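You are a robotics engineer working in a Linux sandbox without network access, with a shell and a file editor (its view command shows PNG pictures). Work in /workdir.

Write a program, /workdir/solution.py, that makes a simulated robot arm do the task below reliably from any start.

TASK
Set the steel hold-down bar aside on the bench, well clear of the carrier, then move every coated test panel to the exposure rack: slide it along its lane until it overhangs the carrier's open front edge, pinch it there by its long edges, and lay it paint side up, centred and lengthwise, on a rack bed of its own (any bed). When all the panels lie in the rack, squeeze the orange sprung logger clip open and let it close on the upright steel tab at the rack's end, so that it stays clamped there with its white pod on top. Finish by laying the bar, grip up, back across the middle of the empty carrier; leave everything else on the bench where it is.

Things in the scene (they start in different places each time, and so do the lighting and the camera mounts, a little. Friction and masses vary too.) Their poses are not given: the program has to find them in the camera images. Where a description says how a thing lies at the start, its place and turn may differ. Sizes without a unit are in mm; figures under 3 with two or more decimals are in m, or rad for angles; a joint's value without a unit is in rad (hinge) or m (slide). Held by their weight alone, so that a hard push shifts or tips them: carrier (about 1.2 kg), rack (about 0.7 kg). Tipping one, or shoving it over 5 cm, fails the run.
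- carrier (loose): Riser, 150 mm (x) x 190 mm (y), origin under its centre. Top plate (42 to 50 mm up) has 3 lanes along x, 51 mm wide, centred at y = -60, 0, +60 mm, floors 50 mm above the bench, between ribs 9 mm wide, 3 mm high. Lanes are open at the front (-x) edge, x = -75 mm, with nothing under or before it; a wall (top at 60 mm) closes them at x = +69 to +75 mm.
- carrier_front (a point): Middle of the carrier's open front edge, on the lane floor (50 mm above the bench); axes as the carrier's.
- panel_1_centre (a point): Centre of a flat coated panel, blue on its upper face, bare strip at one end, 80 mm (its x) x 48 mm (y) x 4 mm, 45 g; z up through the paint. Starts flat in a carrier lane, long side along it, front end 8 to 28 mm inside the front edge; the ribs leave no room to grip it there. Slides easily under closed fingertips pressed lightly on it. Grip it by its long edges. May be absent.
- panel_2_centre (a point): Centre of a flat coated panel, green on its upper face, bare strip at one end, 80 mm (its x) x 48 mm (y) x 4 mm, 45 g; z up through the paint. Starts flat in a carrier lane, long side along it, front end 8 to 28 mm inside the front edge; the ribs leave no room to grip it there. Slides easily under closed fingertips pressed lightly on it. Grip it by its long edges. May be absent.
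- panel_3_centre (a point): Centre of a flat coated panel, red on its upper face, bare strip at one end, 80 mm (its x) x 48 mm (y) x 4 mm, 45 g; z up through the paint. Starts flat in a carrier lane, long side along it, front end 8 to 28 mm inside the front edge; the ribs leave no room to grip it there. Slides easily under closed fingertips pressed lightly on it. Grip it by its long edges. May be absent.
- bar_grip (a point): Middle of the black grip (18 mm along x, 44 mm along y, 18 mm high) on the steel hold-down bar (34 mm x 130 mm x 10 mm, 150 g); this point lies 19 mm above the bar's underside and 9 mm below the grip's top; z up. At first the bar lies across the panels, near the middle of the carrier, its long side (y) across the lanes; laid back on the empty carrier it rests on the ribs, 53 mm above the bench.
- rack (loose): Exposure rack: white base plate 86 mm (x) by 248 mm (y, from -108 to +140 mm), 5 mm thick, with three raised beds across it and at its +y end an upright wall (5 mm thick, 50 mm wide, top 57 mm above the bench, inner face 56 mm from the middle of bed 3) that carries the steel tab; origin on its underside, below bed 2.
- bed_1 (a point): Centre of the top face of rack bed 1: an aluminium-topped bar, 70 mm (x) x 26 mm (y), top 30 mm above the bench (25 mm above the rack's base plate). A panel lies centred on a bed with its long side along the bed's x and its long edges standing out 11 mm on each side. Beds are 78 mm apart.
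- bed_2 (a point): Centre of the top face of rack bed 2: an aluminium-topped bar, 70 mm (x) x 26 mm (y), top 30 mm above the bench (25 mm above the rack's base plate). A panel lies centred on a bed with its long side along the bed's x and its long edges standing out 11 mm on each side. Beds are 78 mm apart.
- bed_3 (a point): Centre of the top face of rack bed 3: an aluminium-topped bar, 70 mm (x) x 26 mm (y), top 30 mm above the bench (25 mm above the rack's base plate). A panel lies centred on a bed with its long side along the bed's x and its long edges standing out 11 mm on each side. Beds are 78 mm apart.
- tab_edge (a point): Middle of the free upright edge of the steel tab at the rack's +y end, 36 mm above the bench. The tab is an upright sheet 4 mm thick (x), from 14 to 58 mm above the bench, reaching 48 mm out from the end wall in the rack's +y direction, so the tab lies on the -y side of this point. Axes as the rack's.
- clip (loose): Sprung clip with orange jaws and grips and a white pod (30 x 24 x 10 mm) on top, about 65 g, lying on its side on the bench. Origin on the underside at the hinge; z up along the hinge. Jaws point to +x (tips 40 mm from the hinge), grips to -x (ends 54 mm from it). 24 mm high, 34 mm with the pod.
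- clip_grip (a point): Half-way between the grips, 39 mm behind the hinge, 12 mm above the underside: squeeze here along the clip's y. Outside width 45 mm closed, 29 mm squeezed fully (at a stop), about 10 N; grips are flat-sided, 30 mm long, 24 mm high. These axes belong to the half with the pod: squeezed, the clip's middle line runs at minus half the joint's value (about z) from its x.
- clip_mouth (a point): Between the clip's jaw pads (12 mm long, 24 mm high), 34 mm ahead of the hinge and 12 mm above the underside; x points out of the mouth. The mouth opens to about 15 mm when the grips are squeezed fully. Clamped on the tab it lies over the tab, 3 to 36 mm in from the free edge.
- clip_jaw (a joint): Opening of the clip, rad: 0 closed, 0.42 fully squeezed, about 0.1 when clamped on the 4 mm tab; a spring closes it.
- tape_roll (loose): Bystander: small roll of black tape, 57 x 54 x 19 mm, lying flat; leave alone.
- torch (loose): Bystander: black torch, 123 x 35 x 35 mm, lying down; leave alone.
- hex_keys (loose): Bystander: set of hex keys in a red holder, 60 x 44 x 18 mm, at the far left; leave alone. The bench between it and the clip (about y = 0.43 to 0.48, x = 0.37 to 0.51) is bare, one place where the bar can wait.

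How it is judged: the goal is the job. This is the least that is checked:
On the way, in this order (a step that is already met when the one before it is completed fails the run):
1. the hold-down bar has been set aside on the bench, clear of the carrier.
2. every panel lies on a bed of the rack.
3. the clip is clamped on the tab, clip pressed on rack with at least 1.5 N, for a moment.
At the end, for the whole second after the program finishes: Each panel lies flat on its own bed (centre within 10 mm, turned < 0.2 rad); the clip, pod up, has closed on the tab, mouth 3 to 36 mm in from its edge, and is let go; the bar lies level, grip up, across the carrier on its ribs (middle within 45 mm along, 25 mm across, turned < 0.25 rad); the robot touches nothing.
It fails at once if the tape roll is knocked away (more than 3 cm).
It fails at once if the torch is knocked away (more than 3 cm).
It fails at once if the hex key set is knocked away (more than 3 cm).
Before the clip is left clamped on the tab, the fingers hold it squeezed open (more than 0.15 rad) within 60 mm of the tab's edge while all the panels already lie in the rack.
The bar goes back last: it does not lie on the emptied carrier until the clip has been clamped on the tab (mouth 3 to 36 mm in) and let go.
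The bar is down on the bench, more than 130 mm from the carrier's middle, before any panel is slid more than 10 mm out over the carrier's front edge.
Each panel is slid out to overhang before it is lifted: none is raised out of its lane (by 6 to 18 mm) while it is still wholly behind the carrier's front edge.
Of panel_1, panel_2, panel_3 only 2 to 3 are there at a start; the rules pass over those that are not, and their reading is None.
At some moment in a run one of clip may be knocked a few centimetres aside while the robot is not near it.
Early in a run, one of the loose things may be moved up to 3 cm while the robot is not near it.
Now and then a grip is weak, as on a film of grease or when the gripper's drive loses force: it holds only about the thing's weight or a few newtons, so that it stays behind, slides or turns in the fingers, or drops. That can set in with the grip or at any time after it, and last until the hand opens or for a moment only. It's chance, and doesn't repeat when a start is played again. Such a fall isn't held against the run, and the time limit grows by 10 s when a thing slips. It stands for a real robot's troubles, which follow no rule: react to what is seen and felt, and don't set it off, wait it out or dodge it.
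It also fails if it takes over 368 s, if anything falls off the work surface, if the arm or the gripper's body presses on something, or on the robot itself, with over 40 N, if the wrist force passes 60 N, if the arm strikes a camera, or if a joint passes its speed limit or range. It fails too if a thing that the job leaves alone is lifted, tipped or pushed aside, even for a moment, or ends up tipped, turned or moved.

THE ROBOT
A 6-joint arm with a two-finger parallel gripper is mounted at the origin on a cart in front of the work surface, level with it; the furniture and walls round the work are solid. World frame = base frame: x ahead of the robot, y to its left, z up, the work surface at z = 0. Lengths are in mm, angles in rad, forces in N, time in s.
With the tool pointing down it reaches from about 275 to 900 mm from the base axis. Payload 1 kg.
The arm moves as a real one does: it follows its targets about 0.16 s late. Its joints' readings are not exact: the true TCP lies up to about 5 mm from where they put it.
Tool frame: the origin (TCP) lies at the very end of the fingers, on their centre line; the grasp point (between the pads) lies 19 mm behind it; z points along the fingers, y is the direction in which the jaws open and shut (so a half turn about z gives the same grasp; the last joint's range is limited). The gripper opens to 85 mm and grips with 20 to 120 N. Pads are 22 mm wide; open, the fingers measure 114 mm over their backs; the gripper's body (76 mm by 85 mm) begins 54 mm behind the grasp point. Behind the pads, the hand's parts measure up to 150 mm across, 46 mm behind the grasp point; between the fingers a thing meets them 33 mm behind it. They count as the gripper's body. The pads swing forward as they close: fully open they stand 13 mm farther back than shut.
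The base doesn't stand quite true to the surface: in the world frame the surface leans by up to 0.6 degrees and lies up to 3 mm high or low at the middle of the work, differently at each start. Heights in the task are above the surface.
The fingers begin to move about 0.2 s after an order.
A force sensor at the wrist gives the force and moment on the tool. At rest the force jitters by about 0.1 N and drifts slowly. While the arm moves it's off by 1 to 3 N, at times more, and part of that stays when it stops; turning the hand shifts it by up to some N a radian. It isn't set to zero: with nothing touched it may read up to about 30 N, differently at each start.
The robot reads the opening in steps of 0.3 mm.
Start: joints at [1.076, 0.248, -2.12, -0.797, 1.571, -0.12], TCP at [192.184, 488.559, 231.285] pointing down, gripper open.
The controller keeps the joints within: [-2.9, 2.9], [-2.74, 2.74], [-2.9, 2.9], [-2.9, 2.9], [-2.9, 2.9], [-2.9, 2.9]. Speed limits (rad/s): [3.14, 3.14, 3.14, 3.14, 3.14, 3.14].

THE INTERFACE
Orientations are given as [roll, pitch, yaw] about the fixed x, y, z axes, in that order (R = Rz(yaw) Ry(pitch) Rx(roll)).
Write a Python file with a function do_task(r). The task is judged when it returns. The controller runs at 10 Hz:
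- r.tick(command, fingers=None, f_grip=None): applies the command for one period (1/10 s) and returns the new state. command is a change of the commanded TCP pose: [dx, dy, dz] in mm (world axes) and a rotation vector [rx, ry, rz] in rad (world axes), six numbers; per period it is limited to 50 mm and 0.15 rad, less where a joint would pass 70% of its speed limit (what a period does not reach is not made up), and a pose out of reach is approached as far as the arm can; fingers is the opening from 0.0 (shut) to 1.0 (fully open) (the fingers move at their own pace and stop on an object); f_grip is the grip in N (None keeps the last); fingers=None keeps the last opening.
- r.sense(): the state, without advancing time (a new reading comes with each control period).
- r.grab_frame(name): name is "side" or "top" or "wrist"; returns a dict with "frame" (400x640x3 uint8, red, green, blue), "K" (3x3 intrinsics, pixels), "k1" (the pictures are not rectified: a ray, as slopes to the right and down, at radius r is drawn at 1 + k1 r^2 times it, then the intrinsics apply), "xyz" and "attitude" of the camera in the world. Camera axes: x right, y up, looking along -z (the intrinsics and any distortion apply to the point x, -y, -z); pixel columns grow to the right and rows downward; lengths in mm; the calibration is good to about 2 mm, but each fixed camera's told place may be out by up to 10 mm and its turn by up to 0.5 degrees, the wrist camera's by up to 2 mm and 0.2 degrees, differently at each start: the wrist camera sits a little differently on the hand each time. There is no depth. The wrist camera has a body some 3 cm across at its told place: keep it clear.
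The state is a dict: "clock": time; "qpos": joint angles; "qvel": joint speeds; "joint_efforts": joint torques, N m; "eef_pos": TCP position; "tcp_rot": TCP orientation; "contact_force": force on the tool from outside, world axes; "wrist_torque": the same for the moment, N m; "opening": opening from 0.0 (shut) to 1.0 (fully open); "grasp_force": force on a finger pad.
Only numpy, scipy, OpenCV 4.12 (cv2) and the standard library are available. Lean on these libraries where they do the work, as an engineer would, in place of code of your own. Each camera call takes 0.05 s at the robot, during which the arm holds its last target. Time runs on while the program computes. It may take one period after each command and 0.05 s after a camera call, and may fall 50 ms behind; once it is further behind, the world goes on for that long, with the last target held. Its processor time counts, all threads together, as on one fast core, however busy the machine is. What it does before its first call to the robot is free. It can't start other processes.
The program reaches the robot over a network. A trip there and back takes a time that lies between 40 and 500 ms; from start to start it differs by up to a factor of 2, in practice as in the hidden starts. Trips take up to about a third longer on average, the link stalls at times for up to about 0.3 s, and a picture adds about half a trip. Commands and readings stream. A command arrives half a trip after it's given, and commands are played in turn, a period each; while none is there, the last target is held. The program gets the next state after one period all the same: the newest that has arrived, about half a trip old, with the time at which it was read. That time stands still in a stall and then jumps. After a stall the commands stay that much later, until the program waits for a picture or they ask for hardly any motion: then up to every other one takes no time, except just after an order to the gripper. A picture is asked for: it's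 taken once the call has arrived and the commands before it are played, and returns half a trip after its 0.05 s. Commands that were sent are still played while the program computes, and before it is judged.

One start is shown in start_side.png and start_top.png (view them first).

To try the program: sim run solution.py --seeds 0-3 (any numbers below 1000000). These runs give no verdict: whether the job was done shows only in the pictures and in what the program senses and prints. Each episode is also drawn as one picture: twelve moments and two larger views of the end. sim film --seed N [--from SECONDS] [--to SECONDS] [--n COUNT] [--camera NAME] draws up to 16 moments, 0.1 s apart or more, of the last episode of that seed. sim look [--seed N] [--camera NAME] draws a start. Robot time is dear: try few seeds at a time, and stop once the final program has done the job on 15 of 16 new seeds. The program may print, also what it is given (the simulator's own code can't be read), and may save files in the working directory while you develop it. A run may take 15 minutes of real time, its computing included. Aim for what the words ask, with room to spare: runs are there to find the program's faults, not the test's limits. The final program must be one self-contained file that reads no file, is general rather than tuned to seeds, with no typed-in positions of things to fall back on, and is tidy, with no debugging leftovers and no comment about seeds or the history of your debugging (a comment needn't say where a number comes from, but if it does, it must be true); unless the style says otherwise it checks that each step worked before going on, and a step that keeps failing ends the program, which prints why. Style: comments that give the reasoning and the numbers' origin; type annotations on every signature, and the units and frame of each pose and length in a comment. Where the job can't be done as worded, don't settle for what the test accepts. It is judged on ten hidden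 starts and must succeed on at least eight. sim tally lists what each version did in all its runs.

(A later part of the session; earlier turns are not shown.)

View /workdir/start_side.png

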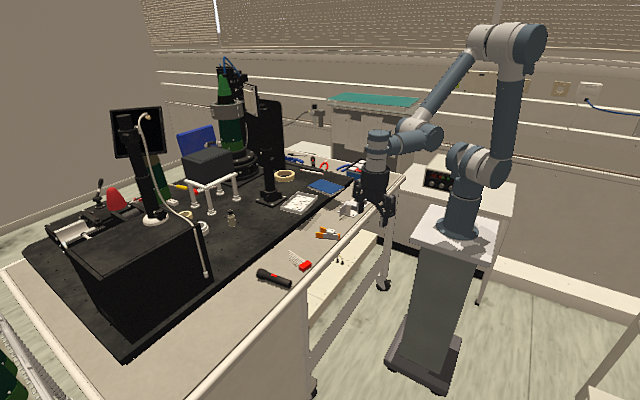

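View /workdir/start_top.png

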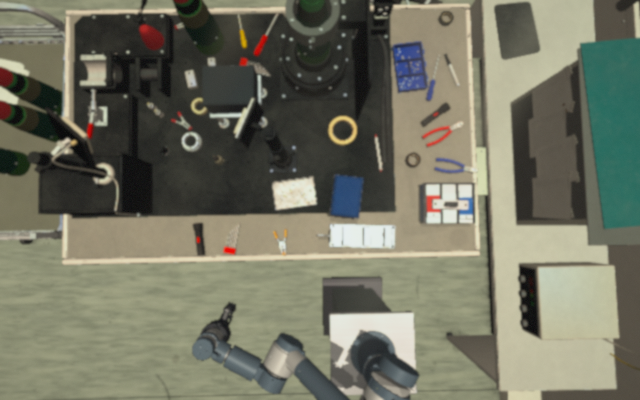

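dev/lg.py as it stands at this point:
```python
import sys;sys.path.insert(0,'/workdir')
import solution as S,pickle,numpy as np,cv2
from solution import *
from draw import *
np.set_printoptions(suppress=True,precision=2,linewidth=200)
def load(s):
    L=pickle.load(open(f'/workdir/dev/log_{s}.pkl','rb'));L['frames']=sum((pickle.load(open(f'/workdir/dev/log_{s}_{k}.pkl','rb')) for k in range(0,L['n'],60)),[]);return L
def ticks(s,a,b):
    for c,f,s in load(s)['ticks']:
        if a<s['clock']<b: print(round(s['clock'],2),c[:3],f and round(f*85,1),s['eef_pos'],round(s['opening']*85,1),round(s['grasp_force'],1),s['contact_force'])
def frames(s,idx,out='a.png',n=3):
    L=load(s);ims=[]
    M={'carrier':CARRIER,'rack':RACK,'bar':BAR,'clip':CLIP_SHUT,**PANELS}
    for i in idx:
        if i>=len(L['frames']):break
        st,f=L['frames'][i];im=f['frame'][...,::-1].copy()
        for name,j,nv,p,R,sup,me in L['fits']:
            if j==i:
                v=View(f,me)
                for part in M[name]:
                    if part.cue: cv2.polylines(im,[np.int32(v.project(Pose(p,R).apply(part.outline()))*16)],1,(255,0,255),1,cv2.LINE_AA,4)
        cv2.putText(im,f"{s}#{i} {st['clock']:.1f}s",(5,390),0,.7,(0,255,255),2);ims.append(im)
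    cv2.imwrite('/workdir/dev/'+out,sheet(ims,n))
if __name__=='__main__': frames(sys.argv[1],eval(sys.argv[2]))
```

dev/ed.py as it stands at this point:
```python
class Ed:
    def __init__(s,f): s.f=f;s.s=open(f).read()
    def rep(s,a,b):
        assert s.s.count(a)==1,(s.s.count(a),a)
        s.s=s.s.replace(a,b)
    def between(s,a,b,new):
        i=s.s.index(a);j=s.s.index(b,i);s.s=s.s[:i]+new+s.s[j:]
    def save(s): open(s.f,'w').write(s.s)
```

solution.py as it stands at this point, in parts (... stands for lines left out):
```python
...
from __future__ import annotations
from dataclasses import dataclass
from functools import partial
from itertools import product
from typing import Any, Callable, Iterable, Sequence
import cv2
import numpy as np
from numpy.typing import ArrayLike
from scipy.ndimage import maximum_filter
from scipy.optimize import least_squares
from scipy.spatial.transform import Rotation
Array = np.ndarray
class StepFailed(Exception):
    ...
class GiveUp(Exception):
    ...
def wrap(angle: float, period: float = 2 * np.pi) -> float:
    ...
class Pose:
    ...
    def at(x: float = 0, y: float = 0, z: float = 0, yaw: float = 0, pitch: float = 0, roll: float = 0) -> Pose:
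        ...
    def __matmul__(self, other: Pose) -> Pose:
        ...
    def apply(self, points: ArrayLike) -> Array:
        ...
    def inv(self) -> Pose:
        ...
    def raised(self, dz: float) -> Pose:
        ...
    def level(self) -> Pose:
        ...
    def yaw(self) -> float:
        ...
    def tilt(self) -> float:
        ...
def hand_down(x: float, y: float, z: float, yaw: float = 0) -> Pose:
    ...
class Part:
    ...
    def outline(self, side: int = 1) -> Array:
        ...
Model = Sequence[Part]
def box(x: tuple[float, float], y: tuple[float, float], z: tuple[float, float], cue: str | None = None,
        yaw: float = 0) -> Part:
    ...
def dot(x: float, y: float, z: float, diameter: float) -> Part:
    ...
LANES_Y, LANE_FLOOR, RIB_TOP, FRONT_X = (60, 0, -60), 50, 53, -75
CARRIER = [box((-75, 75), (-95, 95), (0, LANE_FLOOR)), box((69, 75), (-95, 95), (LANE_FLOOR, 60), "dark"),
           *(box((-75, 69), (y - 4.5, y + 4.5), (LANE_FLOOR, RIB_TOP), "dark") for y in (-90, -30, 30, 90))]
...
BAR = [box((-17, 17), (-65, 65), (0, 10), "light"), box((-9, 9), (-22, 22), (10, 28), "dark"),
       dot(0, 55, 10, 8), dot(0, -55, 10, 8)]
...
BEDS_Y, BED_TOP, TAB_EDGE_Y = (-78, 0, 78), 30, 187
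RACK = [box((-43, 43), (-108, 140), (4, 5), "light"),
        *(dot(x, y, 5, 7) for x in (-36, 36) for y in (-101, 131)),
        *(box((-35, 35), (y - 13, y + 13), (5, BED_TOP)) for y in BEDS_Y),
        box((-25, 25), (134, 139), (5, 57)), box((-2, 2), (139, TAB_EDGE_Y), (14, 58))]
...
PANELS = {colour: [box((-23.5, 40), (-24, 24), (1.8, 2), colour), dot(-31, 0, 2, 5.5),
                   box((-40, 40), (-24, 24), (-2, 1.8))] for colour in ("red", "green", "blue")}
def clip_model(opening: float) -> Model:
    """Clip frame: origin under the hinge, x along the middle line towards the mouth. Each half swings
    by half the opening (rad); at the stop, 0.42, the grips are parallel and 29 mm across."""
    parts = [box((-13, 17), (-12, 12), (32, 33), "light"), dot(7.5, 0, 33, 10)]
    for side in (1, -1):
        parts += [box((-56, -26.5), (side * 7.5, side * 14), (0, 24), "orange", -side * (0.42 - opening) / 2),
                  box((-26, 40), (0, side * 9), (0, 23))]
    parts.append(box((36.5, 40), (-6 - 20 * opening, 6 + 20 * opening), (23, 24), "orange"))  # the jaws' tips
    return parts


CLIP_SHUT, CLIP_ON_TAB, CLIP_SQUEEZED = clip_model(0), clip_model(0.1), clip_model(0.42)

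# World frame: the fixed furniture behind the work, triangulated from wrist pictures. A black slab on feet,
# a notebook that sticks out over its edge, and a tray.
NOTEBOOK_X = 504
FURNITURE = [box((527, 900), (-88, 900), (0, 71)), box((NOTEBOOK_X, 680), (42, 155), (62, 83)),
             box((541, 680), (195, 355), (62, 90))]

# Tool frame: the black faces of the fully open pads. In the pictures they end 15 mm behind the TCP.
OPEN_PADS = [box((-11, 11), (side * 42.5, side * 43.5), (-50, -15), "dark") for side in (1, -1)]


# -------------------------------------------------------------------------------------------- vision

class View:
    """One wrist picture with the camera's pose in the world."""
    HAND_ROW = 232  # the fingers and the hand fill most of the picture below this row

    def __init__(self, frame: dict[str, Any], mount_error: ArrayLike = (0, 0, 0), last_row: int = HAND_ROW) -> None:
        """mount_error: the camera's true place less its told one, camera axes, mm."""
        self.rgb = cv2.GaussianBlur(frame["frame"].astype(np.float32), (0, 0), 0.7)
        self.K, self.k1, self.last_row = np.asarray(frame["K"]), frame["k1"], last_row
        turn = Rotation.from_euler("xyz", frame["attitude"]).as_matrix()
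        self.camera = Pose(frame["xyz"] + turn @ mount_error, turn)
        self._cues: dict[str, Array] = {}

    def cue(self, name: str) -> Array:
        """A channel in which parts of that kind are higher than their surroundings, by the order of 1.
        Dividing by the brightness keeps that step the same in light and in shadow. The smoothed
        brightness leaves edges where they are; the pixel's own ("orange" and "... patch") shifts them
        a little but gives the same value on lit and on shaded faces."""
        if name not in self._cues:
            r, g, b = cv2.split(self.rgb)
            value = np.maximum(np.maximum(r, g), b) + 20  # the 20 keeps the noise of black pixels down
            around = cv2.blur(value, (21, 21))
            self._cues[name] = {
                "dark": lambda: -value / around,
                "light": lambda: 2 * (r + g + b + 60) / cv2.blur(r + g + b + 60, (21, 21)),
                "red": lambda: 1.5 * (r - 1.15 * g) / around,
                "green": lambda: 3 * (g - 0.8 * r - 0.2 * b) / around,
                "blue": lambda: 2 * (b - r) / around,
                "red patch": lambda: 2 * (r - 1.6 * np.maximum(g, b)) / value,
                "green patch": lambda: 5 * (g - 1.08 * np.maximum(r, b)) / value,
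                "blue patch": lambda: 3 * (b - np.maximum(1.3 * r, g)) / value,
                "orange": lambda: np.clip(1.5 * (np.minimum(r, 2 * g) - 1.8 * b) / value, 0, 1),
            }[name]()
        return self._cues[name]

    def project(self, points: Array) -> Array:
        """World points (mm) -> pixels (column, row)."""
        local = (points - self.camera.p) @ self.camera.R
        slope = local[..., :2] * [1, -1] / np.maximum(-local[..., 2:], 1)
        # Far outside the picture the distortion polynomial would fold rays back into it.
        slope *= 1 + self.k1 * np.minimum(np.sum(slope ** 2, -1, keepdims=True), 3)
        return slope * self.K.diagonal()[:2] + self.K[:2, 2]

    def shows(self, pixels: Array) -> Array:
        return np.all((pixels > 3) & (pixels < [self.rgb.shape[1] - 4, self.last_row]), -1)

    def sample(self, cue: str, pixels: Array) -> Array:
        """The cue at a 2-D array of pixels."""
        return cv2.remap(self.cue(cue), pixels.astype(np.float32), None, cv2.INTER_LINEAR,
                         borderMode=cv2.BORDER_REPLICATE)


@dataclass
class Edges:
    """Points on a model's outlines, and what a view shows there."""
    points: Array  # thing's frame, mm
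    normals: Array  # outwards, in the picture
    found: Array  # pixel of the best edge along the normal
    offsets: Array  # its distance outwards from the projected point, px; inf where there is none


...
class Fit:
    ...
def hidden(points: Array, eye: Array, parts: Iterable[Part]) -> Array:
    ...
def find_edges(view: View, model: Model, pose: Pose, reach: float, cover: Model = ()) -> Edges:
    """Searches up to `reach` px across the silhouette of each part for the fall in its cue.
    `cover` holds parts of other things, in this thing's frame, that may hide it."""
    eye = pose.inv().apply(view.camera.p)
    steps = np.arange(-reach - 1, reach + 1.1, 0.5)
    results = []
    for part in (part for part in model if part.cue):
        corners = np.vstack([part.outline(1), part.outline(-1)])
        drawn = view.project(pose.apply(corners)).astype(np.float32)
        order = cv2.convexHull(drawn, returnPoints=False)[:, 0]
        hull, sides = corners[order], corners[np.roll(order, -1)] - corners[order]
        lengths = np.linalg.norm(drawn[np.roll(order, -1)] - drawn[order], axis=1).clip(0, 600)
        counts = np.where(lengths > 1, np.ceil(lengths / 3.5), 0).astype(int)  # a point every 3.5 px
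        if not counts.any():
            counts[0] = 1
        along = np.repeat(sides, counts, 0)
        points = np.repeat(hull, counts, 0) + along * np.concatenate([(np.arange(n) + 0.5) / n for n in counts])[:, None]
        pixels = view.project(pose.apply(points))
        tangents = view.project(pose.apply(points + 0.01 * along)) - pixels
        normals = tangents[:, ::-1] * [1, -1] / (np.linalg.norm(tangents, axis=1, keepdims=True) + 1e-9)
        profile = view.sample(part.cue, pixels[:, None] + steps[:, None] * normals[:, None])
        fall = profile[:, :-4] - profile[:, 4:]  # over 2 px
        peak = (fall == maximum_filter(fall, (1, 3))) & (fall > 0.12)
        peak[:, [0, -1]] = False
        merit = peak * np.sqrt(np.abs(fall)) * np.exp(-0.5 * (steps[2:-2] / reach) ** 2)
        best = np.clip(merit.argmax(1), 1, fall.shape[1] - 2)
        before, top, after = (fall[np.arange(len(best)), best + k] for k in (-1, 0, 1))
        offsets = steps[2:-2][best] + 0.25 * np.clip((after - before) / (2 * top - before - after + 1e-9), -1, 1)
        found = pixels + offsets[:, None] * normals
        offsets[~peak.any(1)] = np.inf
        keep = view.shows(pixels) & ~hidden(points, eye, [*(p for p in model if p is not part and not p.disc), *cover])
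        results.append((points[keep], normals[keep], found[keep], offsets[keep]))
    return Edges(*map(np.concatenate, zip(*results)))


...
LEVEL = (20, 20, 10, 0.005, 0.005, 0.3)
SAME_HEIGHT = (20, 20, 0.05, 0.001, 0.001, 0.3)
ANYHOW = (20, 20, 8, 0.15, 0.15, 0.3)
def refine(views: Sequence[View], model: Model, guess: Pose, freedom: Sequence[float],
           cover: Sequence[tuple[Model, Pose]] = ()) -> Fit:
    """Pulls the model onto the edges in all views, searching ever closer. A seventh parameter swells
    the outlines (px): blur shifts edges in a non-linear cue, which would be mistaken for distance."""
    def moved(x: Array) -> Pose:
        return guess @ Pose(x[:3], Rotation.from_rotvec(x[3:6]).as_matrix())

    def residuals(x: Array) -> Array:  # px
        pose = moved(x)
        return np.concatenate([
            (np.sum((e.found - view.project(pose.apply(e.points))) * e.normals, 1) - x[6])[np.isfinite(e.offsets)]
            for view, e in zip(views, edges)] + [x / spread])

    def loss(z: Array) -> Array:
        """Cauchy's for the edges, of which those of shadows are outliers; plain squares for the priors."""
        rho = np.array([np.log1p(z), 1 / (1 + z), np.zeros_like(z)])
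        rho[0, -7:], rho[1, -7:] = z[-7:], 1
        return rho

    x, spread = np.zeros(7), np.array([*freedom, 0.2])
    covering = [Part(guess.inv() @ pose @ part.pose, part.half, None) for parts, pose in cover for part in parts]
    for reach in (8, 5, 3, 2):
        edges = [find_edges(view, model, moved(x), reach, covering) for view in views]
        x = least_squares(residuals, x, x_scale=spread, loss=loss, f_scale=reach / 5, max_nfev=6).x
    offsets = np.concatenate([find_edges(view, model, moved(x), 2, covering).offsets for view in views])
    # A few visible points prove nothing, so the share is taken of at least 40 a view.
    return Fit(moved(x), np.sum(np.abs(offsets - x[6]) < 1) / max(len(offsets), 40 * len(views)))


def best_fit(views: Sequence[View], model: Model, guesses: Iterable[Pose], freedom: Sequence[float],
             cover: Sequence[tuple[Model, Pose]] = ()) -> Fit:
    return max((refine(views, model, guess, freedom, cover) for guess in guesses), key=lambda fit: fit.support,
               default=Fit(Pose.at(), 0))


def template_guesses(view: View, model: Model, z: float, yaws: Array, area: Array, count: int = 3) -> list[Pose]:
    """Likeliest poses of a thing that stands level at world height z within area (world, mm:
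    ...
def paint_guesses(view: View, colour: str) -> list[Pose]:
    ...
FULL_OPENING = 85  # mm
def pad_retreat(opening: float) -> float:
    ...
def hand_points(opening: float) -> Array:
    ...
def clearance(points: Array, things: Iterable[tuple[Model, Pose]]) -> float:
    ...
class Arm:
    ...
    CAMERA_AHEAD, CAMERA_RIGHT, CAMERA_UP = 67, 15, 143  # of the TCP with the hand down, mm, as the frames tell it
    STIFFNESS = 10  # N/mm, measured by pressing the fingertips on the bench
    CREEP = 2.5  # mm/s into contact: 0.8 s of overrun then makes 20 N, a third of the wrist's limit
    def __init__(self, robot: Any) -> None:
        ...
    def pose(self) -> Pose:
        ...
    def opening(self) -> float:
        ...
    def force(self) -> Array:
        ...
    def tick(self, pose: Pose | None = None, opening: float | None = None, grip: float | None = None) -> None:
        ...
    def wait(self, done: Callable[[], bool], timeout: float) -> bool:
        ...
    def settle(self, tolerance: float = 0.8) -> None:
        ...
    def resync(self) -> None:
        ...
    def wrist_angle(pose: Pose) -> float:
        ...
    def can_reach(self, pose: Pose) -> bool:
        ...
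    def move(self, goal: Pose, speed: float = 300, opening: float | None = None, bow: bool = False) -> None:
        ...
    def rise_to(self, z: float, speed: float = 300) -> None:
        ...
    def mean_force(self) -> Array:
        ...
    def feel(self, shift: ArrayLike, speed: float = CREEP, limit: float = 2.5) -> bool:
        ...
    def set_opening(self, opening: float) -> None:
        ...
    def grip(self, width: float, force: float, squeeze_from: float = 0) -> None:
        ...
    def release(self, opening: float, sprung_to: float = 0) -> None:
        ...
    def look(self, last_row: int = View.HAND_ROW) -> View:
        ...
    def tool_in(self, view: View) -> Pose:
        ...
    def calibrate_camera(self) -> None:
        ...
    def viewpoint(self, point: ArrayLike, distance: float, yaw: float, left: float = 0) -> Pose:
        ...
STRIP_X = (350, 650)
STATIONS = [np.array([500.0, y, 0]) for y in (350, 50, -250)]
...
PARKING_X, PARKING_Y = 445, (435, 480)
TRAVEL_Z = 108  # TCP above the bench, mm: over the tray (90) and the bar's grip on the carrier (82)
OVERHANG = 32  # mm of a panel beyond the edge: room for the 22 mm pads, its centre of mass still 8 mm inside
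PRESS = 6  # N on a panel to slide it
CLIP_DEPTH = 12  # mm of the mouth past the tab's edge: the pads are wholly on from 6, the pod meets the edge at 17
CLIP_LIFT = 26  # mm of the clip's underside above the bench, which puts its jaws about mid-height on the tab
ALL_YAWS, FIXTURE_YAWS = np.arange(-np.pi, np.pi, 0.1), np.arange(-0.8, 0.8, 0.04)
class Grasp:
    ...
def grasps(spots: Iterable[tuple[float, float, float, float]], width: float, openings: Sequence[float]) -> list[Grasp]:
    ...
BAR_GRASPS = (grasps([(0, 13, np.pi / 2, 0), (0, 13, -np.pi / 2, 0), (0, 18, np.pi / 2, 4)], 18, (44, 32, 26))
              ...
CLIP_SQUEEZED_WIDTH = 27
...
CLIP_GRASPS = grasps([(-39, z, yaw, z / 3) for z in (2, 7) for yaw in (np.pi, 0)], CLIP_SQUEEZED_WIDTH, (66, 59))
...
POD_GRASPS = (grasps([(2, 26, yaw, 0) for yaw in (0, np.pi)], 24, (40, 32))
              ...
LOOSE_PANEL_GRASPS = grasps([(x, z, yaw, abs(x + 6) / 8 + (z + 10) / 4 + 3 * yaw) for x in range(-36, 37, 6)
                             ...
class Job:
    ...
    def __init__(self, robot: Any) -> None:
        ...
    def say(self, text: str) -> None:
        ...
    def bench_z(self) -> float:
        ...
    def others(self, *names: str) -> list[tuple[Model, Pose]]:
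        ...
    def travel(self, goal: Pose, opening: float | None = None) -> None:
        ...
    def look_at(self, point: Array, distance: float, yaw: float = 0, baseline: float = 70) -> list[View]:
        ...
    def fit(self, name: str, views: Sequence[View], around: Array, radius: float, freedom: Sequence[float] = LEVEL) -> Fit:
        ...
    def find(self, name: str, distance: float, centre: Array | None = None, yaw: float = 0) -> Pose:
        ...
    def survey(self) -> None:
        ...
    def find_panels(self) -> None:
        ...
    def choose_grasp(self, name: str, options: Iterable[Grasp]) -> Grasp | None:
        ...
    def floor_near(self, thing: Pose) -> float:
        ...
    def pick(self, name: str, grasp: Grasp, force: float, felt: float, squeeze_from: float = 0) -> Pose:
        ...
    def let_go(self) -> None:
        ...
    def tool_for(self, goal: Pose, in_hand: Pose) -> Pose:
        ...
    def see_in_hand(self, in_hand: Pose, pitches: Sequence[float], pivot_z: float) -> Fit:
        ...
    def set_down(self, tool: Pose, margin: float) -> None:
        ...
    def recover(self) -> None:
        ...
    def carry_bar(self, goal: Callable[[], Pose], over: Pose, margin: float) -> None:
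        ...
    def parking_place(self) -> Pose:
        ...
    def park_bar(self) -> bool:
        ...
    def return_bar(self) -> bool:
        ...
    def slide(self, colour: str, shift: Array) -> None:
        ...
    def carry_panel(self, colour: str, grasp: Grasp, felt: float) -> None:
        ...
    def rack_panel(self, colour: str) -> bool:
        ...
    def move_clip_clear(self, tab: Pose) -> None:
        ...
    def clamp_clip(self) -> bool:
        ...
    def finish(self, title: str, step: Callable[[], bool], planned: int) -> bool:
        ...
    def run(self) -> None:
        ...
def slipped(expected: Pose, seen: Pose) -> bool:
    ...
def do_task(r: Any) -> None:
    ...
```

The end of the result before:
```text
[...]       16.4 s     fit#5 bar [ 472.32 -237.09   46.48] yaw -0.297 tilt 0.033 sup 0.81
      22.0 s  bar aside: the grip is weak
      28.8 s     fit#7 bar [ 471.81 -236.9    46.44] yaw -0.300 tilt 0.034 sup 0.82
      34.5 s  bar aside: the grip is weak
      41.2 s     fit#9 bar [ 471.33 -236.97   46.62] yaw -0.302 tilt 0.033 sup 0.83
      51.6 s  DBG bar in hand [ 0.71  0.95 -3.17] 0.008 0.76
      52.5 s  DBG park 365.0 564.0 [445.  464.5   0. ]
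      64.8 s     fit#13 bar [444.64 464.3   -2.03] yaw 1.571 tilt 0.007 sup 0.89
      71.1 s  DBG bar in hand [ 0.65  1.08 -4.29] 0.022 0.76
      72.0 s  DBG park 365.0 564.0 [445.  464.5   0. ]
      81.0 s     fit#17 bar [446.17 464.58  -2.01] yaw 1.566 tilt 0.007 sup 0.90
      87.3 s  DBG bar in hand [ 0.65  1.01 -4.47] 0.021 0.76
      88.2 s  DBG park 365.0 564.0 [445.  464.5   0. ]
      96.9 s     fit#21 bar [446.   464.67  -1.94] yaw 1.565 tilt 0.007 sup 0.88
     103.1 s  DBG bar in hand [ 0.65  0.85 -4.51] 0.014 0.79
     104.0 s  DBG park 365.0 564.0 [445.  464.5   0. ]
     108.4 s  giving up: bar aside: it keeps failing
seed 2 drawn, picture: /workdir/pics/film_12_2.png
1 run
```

```bash
cd /workdir/dev; python3 lg.py 4 '[5,36,37,38,41,42,45,46,47]'; python3 -c "
from lg import *
ticks(2,20.5,23);ticks(2,33.3,35);ticks(4,64,65.5);ticks(4,136,139)"; grep "rack\|carrier" out_2.txt
```

View /workdir/dev/a.png

```text
20.61 [0. 0. 0.] None [ 472.9  -237.81   60.32] 43.9 0.0 [-0.86 -1.75 -8.42]
20.72 [0. 0. 0.] None [ 472.96 -237.85   60.28] 43.9 0.0 [-0.87 -1.82 -8.42]
20.81 [0. 0. 0.] None [ 472.83 -237.77   60.18] 43.9 0.0 [-1.07 -1.89 -8.44]
20.92 [0. 0. 0.] 0.0 [ 472.7  -237.68   60.02] 43.9 0.0 [-0.95 -1.94 -8.35]
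21.0 [0. 0. 0.] None [ 472.62 -237.63   59.91] 43.9 0.0 [-0.92 -1.88 -8.33]
21.12 [0. 0. 0.] None [ 472.54 -237.58   59.8 ] 43.9 0.0 [-0.96 -1.85 -8.34]
21.22 [0. 0. 0.] None [ 472.5  -237.55   59.74] 43.9 0.0 [-1.   -1.64 -8.37]
21.3 [0. 0. 0.] None [ 472.48 -237.54   59.71] 43.9 0.0 [-1.04 -1.73 -8.42]
21.42 [0. 0. 0.] None [ 472.47 -237.54   59.7 ] 39.4 0.0 [-0.8  -1.8  -8.46]
21.52 [0. 0. 0.] None [ 472.46 -237.52   59.67] 24.6 0.0 [-0.97 -1.93 -8.49]
21.58 [0. 0. 0.] None [ 472.85 -237.76   60.12] 16.3 60.6 [-0.63 -2.32 -8.41]
21.72 [0. 0. 0.] None [ 472.8  -237.73   60.03] 16.3 60.8 [-0.94 -2.06 -7.44]
21.81 [0. 0. 0.] None [ 472.8  -237.74   60.03] 16.3 61.0 [-1.01 -1.79 -6.83]
21.92 [0. 0. 0.] None [ 472.66 -237.67   59.88] 17.8 9.7 [-0.7  -2.19 -8.08]
21.97 [0. 0. 0.] None [ 472.66 -237.67   59.88] 17.8 9.1 [-0.93 -2.16 -8.26]
22.09 [0. 0. 0.] 17.8 [ 472.66 -237.66   59.88] 17.8 9.0 [-0.76 -2.25 -8.17]
22.2 [0. 0. 0.] 21.8 [ 472.66 -237.66   59.86] 17.8 9.0 [-0.9  -2.11 -8.16]
22.31 [0. 0. 0.] 25.8 [ 472.62 -237.64   59.87] 17.8 9.0 [-0.63 -2.15 -7.89]
22.42 [0. 0. 0.] 29.8 [ 472.6  -237.64   59.87] 17.8 9.0 [-0.6  -2.16 -7.96]
22.51 [0. 0. 0.] 33.8 [ 472.6  -237.64   59.86] 17.8 9.0 [-0.71 -2.21 -7.9 ]
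22.62 [0. 0. 0.] 37.8 [ 472.75 -237.71   60.08] 17.5 13.5 [-0.48 -2.47 -9.47]
22.71 [0. 0. 0.] 41.8 [ 472.67 -237.67   59.97] 21.1 0.0 [-0.91 -2.   -7.31]
22.81 [0. 0. 0.] 44.0 [ 472.43 -237.5    59.73] 24.9 0.0 [-0.96 -1.91 -8.36]
22.92 [0. 0. 0.] None [ 472.35 -237.47   59.65] 29.4 0.0 [-1.08 -1.83 -8.36]
33.38 [0. 0. 0.] 0.0 [ 472.16 -237.43   59.85] 43.9 0.0 [-1.19 -1.84 -8.44]
33.48 [0. 0. 0.] None [ 472.08 -237.39   59.76] 43.9 0.0 [-1.1  -1.88 -8.3 ]
33.58 [0. 0. 0.] None [ 472.02 -237.35   59.7 ] 43.9 0.0 [-1.16 -1.78 -8.36]
33.68 [0. 0. 0.] None [ 472.   -237.33   59.66] 43.9 0.0 [-1.21 -1.94 -8.35]
33.78 [0. 0. 0.] None [ 471.98 -237.32   59.64] 43.9 0.0 [-1.26 -1.85 -8.26]
33.88 [0. 0. 0.] None [ 471.99 -237.32   59.65] 36.8 0.0 [-1.23 -1.93 -8.35]
33.95 [0. 0. 0.] None [ 471.96 -237.31   59.63] 27.0 0.0 [-1.12 -1.97 -8.36]
34.08 [0. 0. 0.] None [ 472.31 -237.53   59.99] 16.3 61.3 [-1.2  -1.48 -5.25]
34.18 [0. 0. 0.] None [ 472.3  -237.57   60.  ] 16.3 61.0 [-1.   -1.53 -6.77]
34.28 [0. 0. 0.] None [ 472.18 -237.59   59.9 ] 17.2 25.5 [-0.91 -1.64 -6.88]
34.38 [0. 0. 0.] None [ 472.17 -237.58   59.88] 17.5 19.1 [-0.71 -1.95 -8.15]
34.47 [0. 0. 0.] None [ 472.17 -237.58   59.88] 17.5 19.0 [-0.65 -1.79 -7.99]
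34.58 [0. 0. 0.] 17.5 [ 472.17 -237.58   59.88] 17.5 19.0 [-0.64 -1.81 -8.13]
34.68 [0. 0. 0.] 21.5 [ 472.16 -237.57   59.88] 17.5 19.0 [-0.6  -1.99 -8.2 ]
34.75 [0. 0. 0.] 25.5 [ 472.09 -237.56   59.87] 17.5 19.0 [-0.58 -1.96 -7.85]
34.88 [0. 0. 0.] 29.5 [ 472.1  -237.55   59.88] 17.5 19.0 [-0.7  -1.96 -7.73]
34.97 [0. 0. 0.] 33.5 [ 472.09 -237.56   59.86] 17.5 19.0 [-0.67 -1.97 -7.85]
64.08 [0. 0. 0.] None [ 456.53 -157.82   38.97] 62.0 0.0 [-6.71  0.41 -1.92]
64.18 [0. 0. 0.] None [ 456.55 -157.85   38.89] 62.0 0.0 [-6.72  0.27 -2.01]
64.27 [0. 0. 0.] None [ 456.55 -157.84   38.84] 62.0 0.0 [-6.72  0.3  -2.01]
64.38 [0. 0. 0.] None [ 456.56 -157.85   38.8 ] 51.3 0.0 [-6.65  0.36 -2.07]
64.47 [0. 0. 0.] None [ 456.86 -158.     39.03] 46.6 41.0 [-6.38  0.24 -0.76]
64.57 [0. 0. 0.] None [ 456.84 -157.98   39.03] 46.6 41.0 [-6.55  0.27 -0.62]
64.65 [0. 0. 0.] None [ 456.81 -157.96   39.01] 46.6 34.0 [-6.35  0.33 -1.51]
64.77 [0. 0. 0.] None [ 456.61 -157.89   38.77] 47.8 1.6 [-6.64  0.32 -1.88]
64.88 [0. 0. 0.] None [ 456.59 -157.88   38.74] 47.8 1.3 [-6.58  0.41 -1.87]
64.97 [0. 0. 0.] 47.8 [ 456.59 -157.87   38.74] 47.8 1.3 [-6.58  0.41 -1.9 ]
65.06 [0. 0. 0.] 51.8 [ 456.59 -157.88   38.74] 47.8 1.3 [-6.64  0.4  -1.85]
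65.15 [0. 0. 0.] 55.8 [ 456.59 -157.88   38.74] 47.8 1.3 [-6.61  0.36 -1.89]
65.28 [0. 0. 0.] 59.8 [ 456.58 -157.87   38.73] 47.8 1.3 [-6.68  0.36 -1.86]
65.38 [0. 0. 0.] 62.0 [ 456.55 -157.83   38.67] 47.8 0.9 [-6.6   0.91 -1.65]
65.47 [0. 0. 0.] None [ 456.62 -157.87   38.74] 51.6 0.0 [-6.68  0.45 -2.15]
136.08 [ 0.   0.  -0.3] None [445.25 327.05   3.89] 66.1 0.0 [-7.17 -0.43 -1.88]
136.2 [ 0.   0.  -0.1] None [445.26 327.06   3.55] 66.1 0.0 [-7.1  -0.37 -1.85]
136.3 [0. 0. 0.] None [445.25 327.04   3.23] 66.1 0.0 [-7.03 -0.3  -2.06]
136.39 [0. 0. 0.] None [445.25 327.06   2.97] 66.1 0.0 [-7.16 -0.3  -2.03]
136.5 [0. 0. 0.] None [445.23 327.04   2.73] 66.1 0.0 [-7.15 -0.2  -1.97]
136.6 [0. 0. 0.] 51.0 [445.25 327.05   2.67] 66.1 0.0 [-7.21 -0.2  -1.91]
136.7 [0.   0.   0.71] 47.0 [445.25 327.05   2.67] 66.1 0.0 [-7.25 -0.22 -2.04]
136.8 [0.   0.   0.63] 43.0 [445.26 327.05   2.67] 66.1 0.0 [-7.09 -0.25 -1.95]
136.91 [0.   0.   0.55] 39.0 [445.25 327.06   2.67] 66.1 0.0 [-7.05 -0.28 -2.02]
136.99 [0.   0.   0.47] 35.0 [445.25 327.06   2.67] 55.5 0.0 [-6.98 -0.3  -1.93]
137.1 [0.   0.   0.39] 31.0 [445.61 327.26   3.01] 47.2 3.7 [-6.77  0.07 -0.33]
137.19 [0. 0. 0.] 0.0 [445.96 327.41   3.6 ] 43.0 4.2 [-6.45  0.15  0.81]
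137.3 [0. 0. 0.] None [445.88 327.43   4.21] 39.2 4.6 [-7.11 -0.4  -1.32]
137.41 [0. 0. 0.] None [445.64 327.35   4.7 ] 35.0 5.1 [-7.33 -0.16 -2.21]
137.46 [0. 0. 0.] None [445.97 327.51   5.2 ] 31.4 6.6 [-6.79  0.16 -2.44]
137.6 [0. 0. 0.] None [446.33 327.58   5.86] 26.4 36.3 [-6.56 -0.29 -1.86]
137.69 [0. 0. 0.] None [445.9  327.57   5.68] 26.4 36.4 [-7.    0.07 -1.53]
137.81 [0. 0. 0.] None [445.71 327.46   5.64] 26.4 36.4 [-6.82 -0.   -1.4 ]
137.9 [0. 0. 0.] None [445.59 327.35   5.63] 26.4 36.4 [-6.8  -0.01 -1.48]
138.01 [0. 0. 0.] None [445.5  327.3    5.63] 26.4 36.5 [-6.75 -0.1  -1.2 ]
138.1 [0. 0. 0.] None [445.46 327.27   5.61] 26.4 36.5 [-6.77  0.08 -1.14]
138.21 [0. 0. 0.] None [445.41 327.25   5.62] 26.4 36.5 [-6.72 -0.02 -1.07]
138.28 [0. 0. 0.] None [445.4  327.23   5.62] 26.4 36.5 [-6.75 -0.12 -1.01]
138.72 [0. 0. 0.] None [445.35 327.21   5.62] 26.4 36.5 [-6.63 -0.05 -0.85]
138.84 [0.   0.   2.62] None [445.33 327.2    5.61] 26.4 36.5 [-6.52 -0.04 -0.86]
138.94 [0.   0.   6.26] None [445.33 327.19   5.62] 26.4 36.5 [-6.7  -0.02 -0.68]
      10.2 s     fit#3 rack [484.27 240.48   0.02] yaw 0.175 tilt 0.000 sup 0.20
      10.2 s     fit#3 rack [470.71  40.67  -8.74] yaw 0.077 tilt 0.000 sup 0.92
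      10.2 s     fit#3 rack [ 409.63 -313.63    4.28] yaw 0.018 tilt 0.001 sup 0.38
      10.2 s     fit#3 carrier [461.19 229.68 -21.03] yaw 0.056 tilt 0.000 sup 0.23
      10.2 s     fit#3 carrier [ 505.13 -125.51   -6.66] yaw -0.262 tilt 0.001 sup 0.47
      10.2 s     fit#3 carrier [ 472.71 -239.84   -6.21] yaw -0.267 tilt 0.002 sup 0.87
      16.4 s     fit#5 carrier [ 472.24 -239.07   -6.25] yaw -0.266 tilt 0.001 sup 0.89
      28.8 s     fit#7 carrier [ 472.27 -239.06   -6.27] yaw -0.266 tilt 0.001 sup 0.89
      41.2 s     fit#9 carrier [ 472.3  -239.05   -6.3 ] yaw -0.266 tilt 0.001 sup 0.90
```

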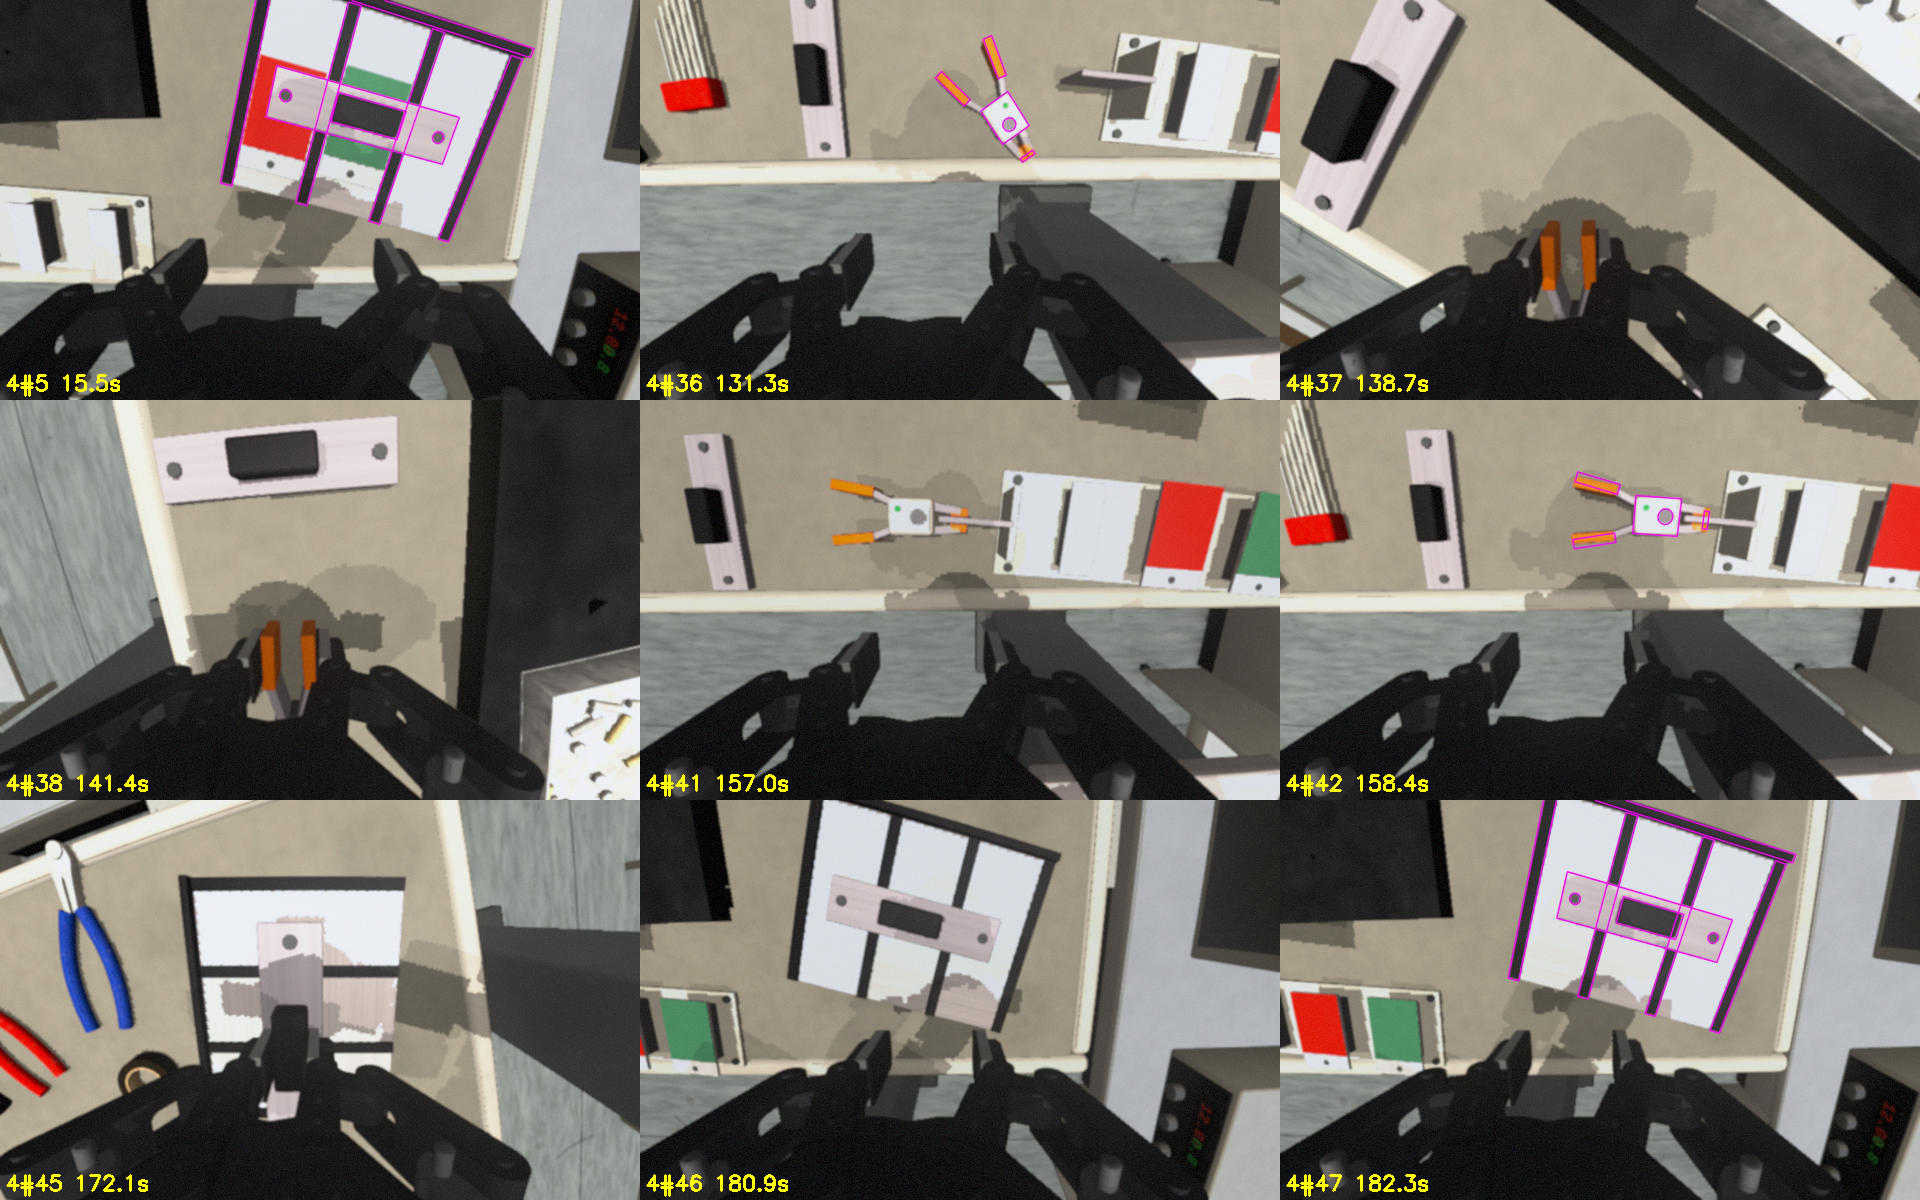

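```bash
cd /workdir/dev; python3 - <<'E'
from ed import Ed
e=Ed('part1.py')
e.rep("    offsets: Array  # its distance outwards from the projected point, px; inf where there is none\n","    offsets: Array  # its distance outwards from the projected point, px; inf where there is none\n    weights: Array  # in the support: a part counts as 30 points at most, so that long plain edges prove little\n")
e.rep("        results.append((points[keep], normals[keep], found[keep], offsets[keep]))","        weights = np.full(keep.sum(), 30 / max(keep.sum(), 30))\n        results.append((points[keep], normals[keep], found[keep], offsets[keep], weights))")
e.between("    offsets = np.concatenate([find_edges","\n\ndef best_fit",'''    edges = [find_edges(view, model, moved(x), 2, covering) for view in views]
    matched = sum(e.weights @ (np.abs(e.offsets - x[6]) < 1) for e in edges)
    # A few visible points prove nothing, so the share is taken of at least 36.
    return Fit(moved(x), matched / max(sum(e.weights.sum() for e in edges), 36))
''')
e.save()
E
cat part1.py part2.py > ../solution.py
cat > t5.py <<'E'
from lg import *
M={'carrier':CARRIER,'rack':RACK,'bar':BAR,'clip':CLIP_SHUT,**PANELS}
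L=load(4)
for name,j,nv,p,R,sup,me in L['fits'][:45]:
    V=[View(L['frames'][k][1],me) for k in range(j-nv+1,j+1)]
    f=refine(V,M[name],Pose(p,R),LEVEL)
    print(name,j,nv,p,round(sup,2),round(f.support,2))
    if name=='clip' and j>30:
        for o in (0,.05,.1,.15,.2):
            f=refine(V,clip_model(o),Pose(p,R),ANYHOW);print('   ',o,f.pose.p,f.pose.yaw,f.support)
for j in (37,38):
    v=View(L['frames'][j][1]);m=v.cue('orange')[190:330,240:340]>.4;print(np.nonzero(m.sum(1)>5)[0][[0,-1]],m.sum())
E
python3 t5.py
```

```text
rack 3 1 [488.27 419.72  -4.08] 0.19 0.0
rack 3 1 [422.55  70.61  -2.82] 0.86 0.89
rack 3 1 [ 405.86 -317.32    4.54] 0.36 0.31
carrier 3 1 [471.6  271.73   6.77] 0.11 0.0
carrier 3 1 [ 560.88 -124.55    0.22] 0.48 0.51
carrier 3 1 [ 527.78 -239.14    0.71] 0.88 0.88
clip 3 1 [411.85 302.57  -6.03] 0.89 0.0
carrier 5 2 [ 527.68 -239.15    0.67] 0.97 0.88
bar 5 2 [ 528.82 -234.96   54.16] 0.77 0.83
bar 9 2 [444.77 450.9   -0.86] 0.83 0.83
rack 11 2 [423.26  71.74   0.83] 0.86 0.69
carrier 13 2 [ 527.71 -239.03    0.5 ] 0.97 0.97
carrier 16 2 [ 528.39 -239.09    0.51] 0.97 0.97
red 16 2 [ 526.27 -176.26   53.32] 0.94 0.88
carrier 18 2 [ 528.31 -239.07    0.52] 0.97 0.97
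red 18 2 [ 480.12 -164.29   54.2 ] 0.97 0.92
carrier 20 2 [ 528.34 -239.08    0.53] 0.97 0.97
red 20 2 [ 480.14 -164.23   53.95] 0.95 0.92
rack 24 2 [423.27  71.76   0.83] 0.8 0.6
red 24 2 [424.38  72.29  33.11] 0.92 0.81
carrier 26 2 [ 528.03 -238.97    0.54] 0.97 0.97
green 26 2 [ 518.87 -236.43   53.9 ] 0.93 0.87
carrier 28 2 [ 528.08 -239.      0.55] 0.97 0.97
green 28 2 [ 465.   -220.33   53.76] 0.95 0.95
rack 32 2 [422.74  72.38   0.83] 0.89 0.51
green 32 2 [417.9   -5.75  34.05] 0.92 0.81
rack 34 2 [423.72  71.64  -0.21] 0.89 0.48
clip 36 2 [413.53 304.45   0.15] 0.72 0.72
    0 [413.56 304.49   0.2 ] -2.521361950172728 0.7157063954006245
    0.05 [412.98 304.56  -1.23] -2.537130380461873 0.6150045065312076
    0.1 [413.28 304.38  -0.43] -2.5638409075395625 0.5515261435289911
    0.15 [414.13 303.98  -0.24] -2.5799679438504852 0.49723169301173514
    0.2 [416.06 302.46   2.17] -2.564785984676751 0.4788916276737968
rack 40 2 [423.54  71.71  -0.18] 0.88 0.45
clip 42 2 [440.25 279.02  26.16] 0.65 0.47
    0 [442.36 278.4   25.53] -1.561248282566102 0.5178768599821231
    0.05 [442.47 279.31  25.64] -1.58708723852818 0.5401992118157531
    0.1 [440.27 279.03  26.16] -1.6332169250908484 0.6566977169655741
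    0.15 [441.17 278.95  25.93] -1.6358232848292673 0.4796115421816802
    0.2 [439.94 278.97  25.79] -1.592620628419249 0.5280409038615447
bar 44 2 [444.77 450.96  -0.88] 0.85 0.86
carrier 47 2 [ 527.74 -239.21    0.53] 0.97 0.88
bar 47 2 [ 527.88 -239.38   52.92] 0.42 0.65
bar 48 1 [ 481.96 -408.56   31.28] 0.54 0.42
bar 50 2 [ 491.59 -444.16   23.51] 0.28 0.22
bar 51 1 [545.32 267.15   0.46] 0.41 0.33
bar 52 1 [545.33 194.59  29.53] 0.41 0.34
bar 54 2 [ 491.59 -444.15   23.38] 0.27 0.22
bar 55 1 [ 481.45 -410.94   27.28] 0.54 0.41
bar 57 2 [ 485.18 -406.19   60.26] 0.3 0.24
bar 58 1 [545.13 255.74  -0.93] 0.42 0.33
bar 59 1 [545.96 193.36  27.82] 0.41 0.34
bar 61 2 [ 485.44 -406.17   59.83] 0.3 0.23
bar 62 1 [ 482.38 -412.08   24.6 ] 0.52 0.4
bar 64 2 [ 486.14 -413.32   57.41] 0.3 0.22
[31 99] 2097
[31 99] 2096
```

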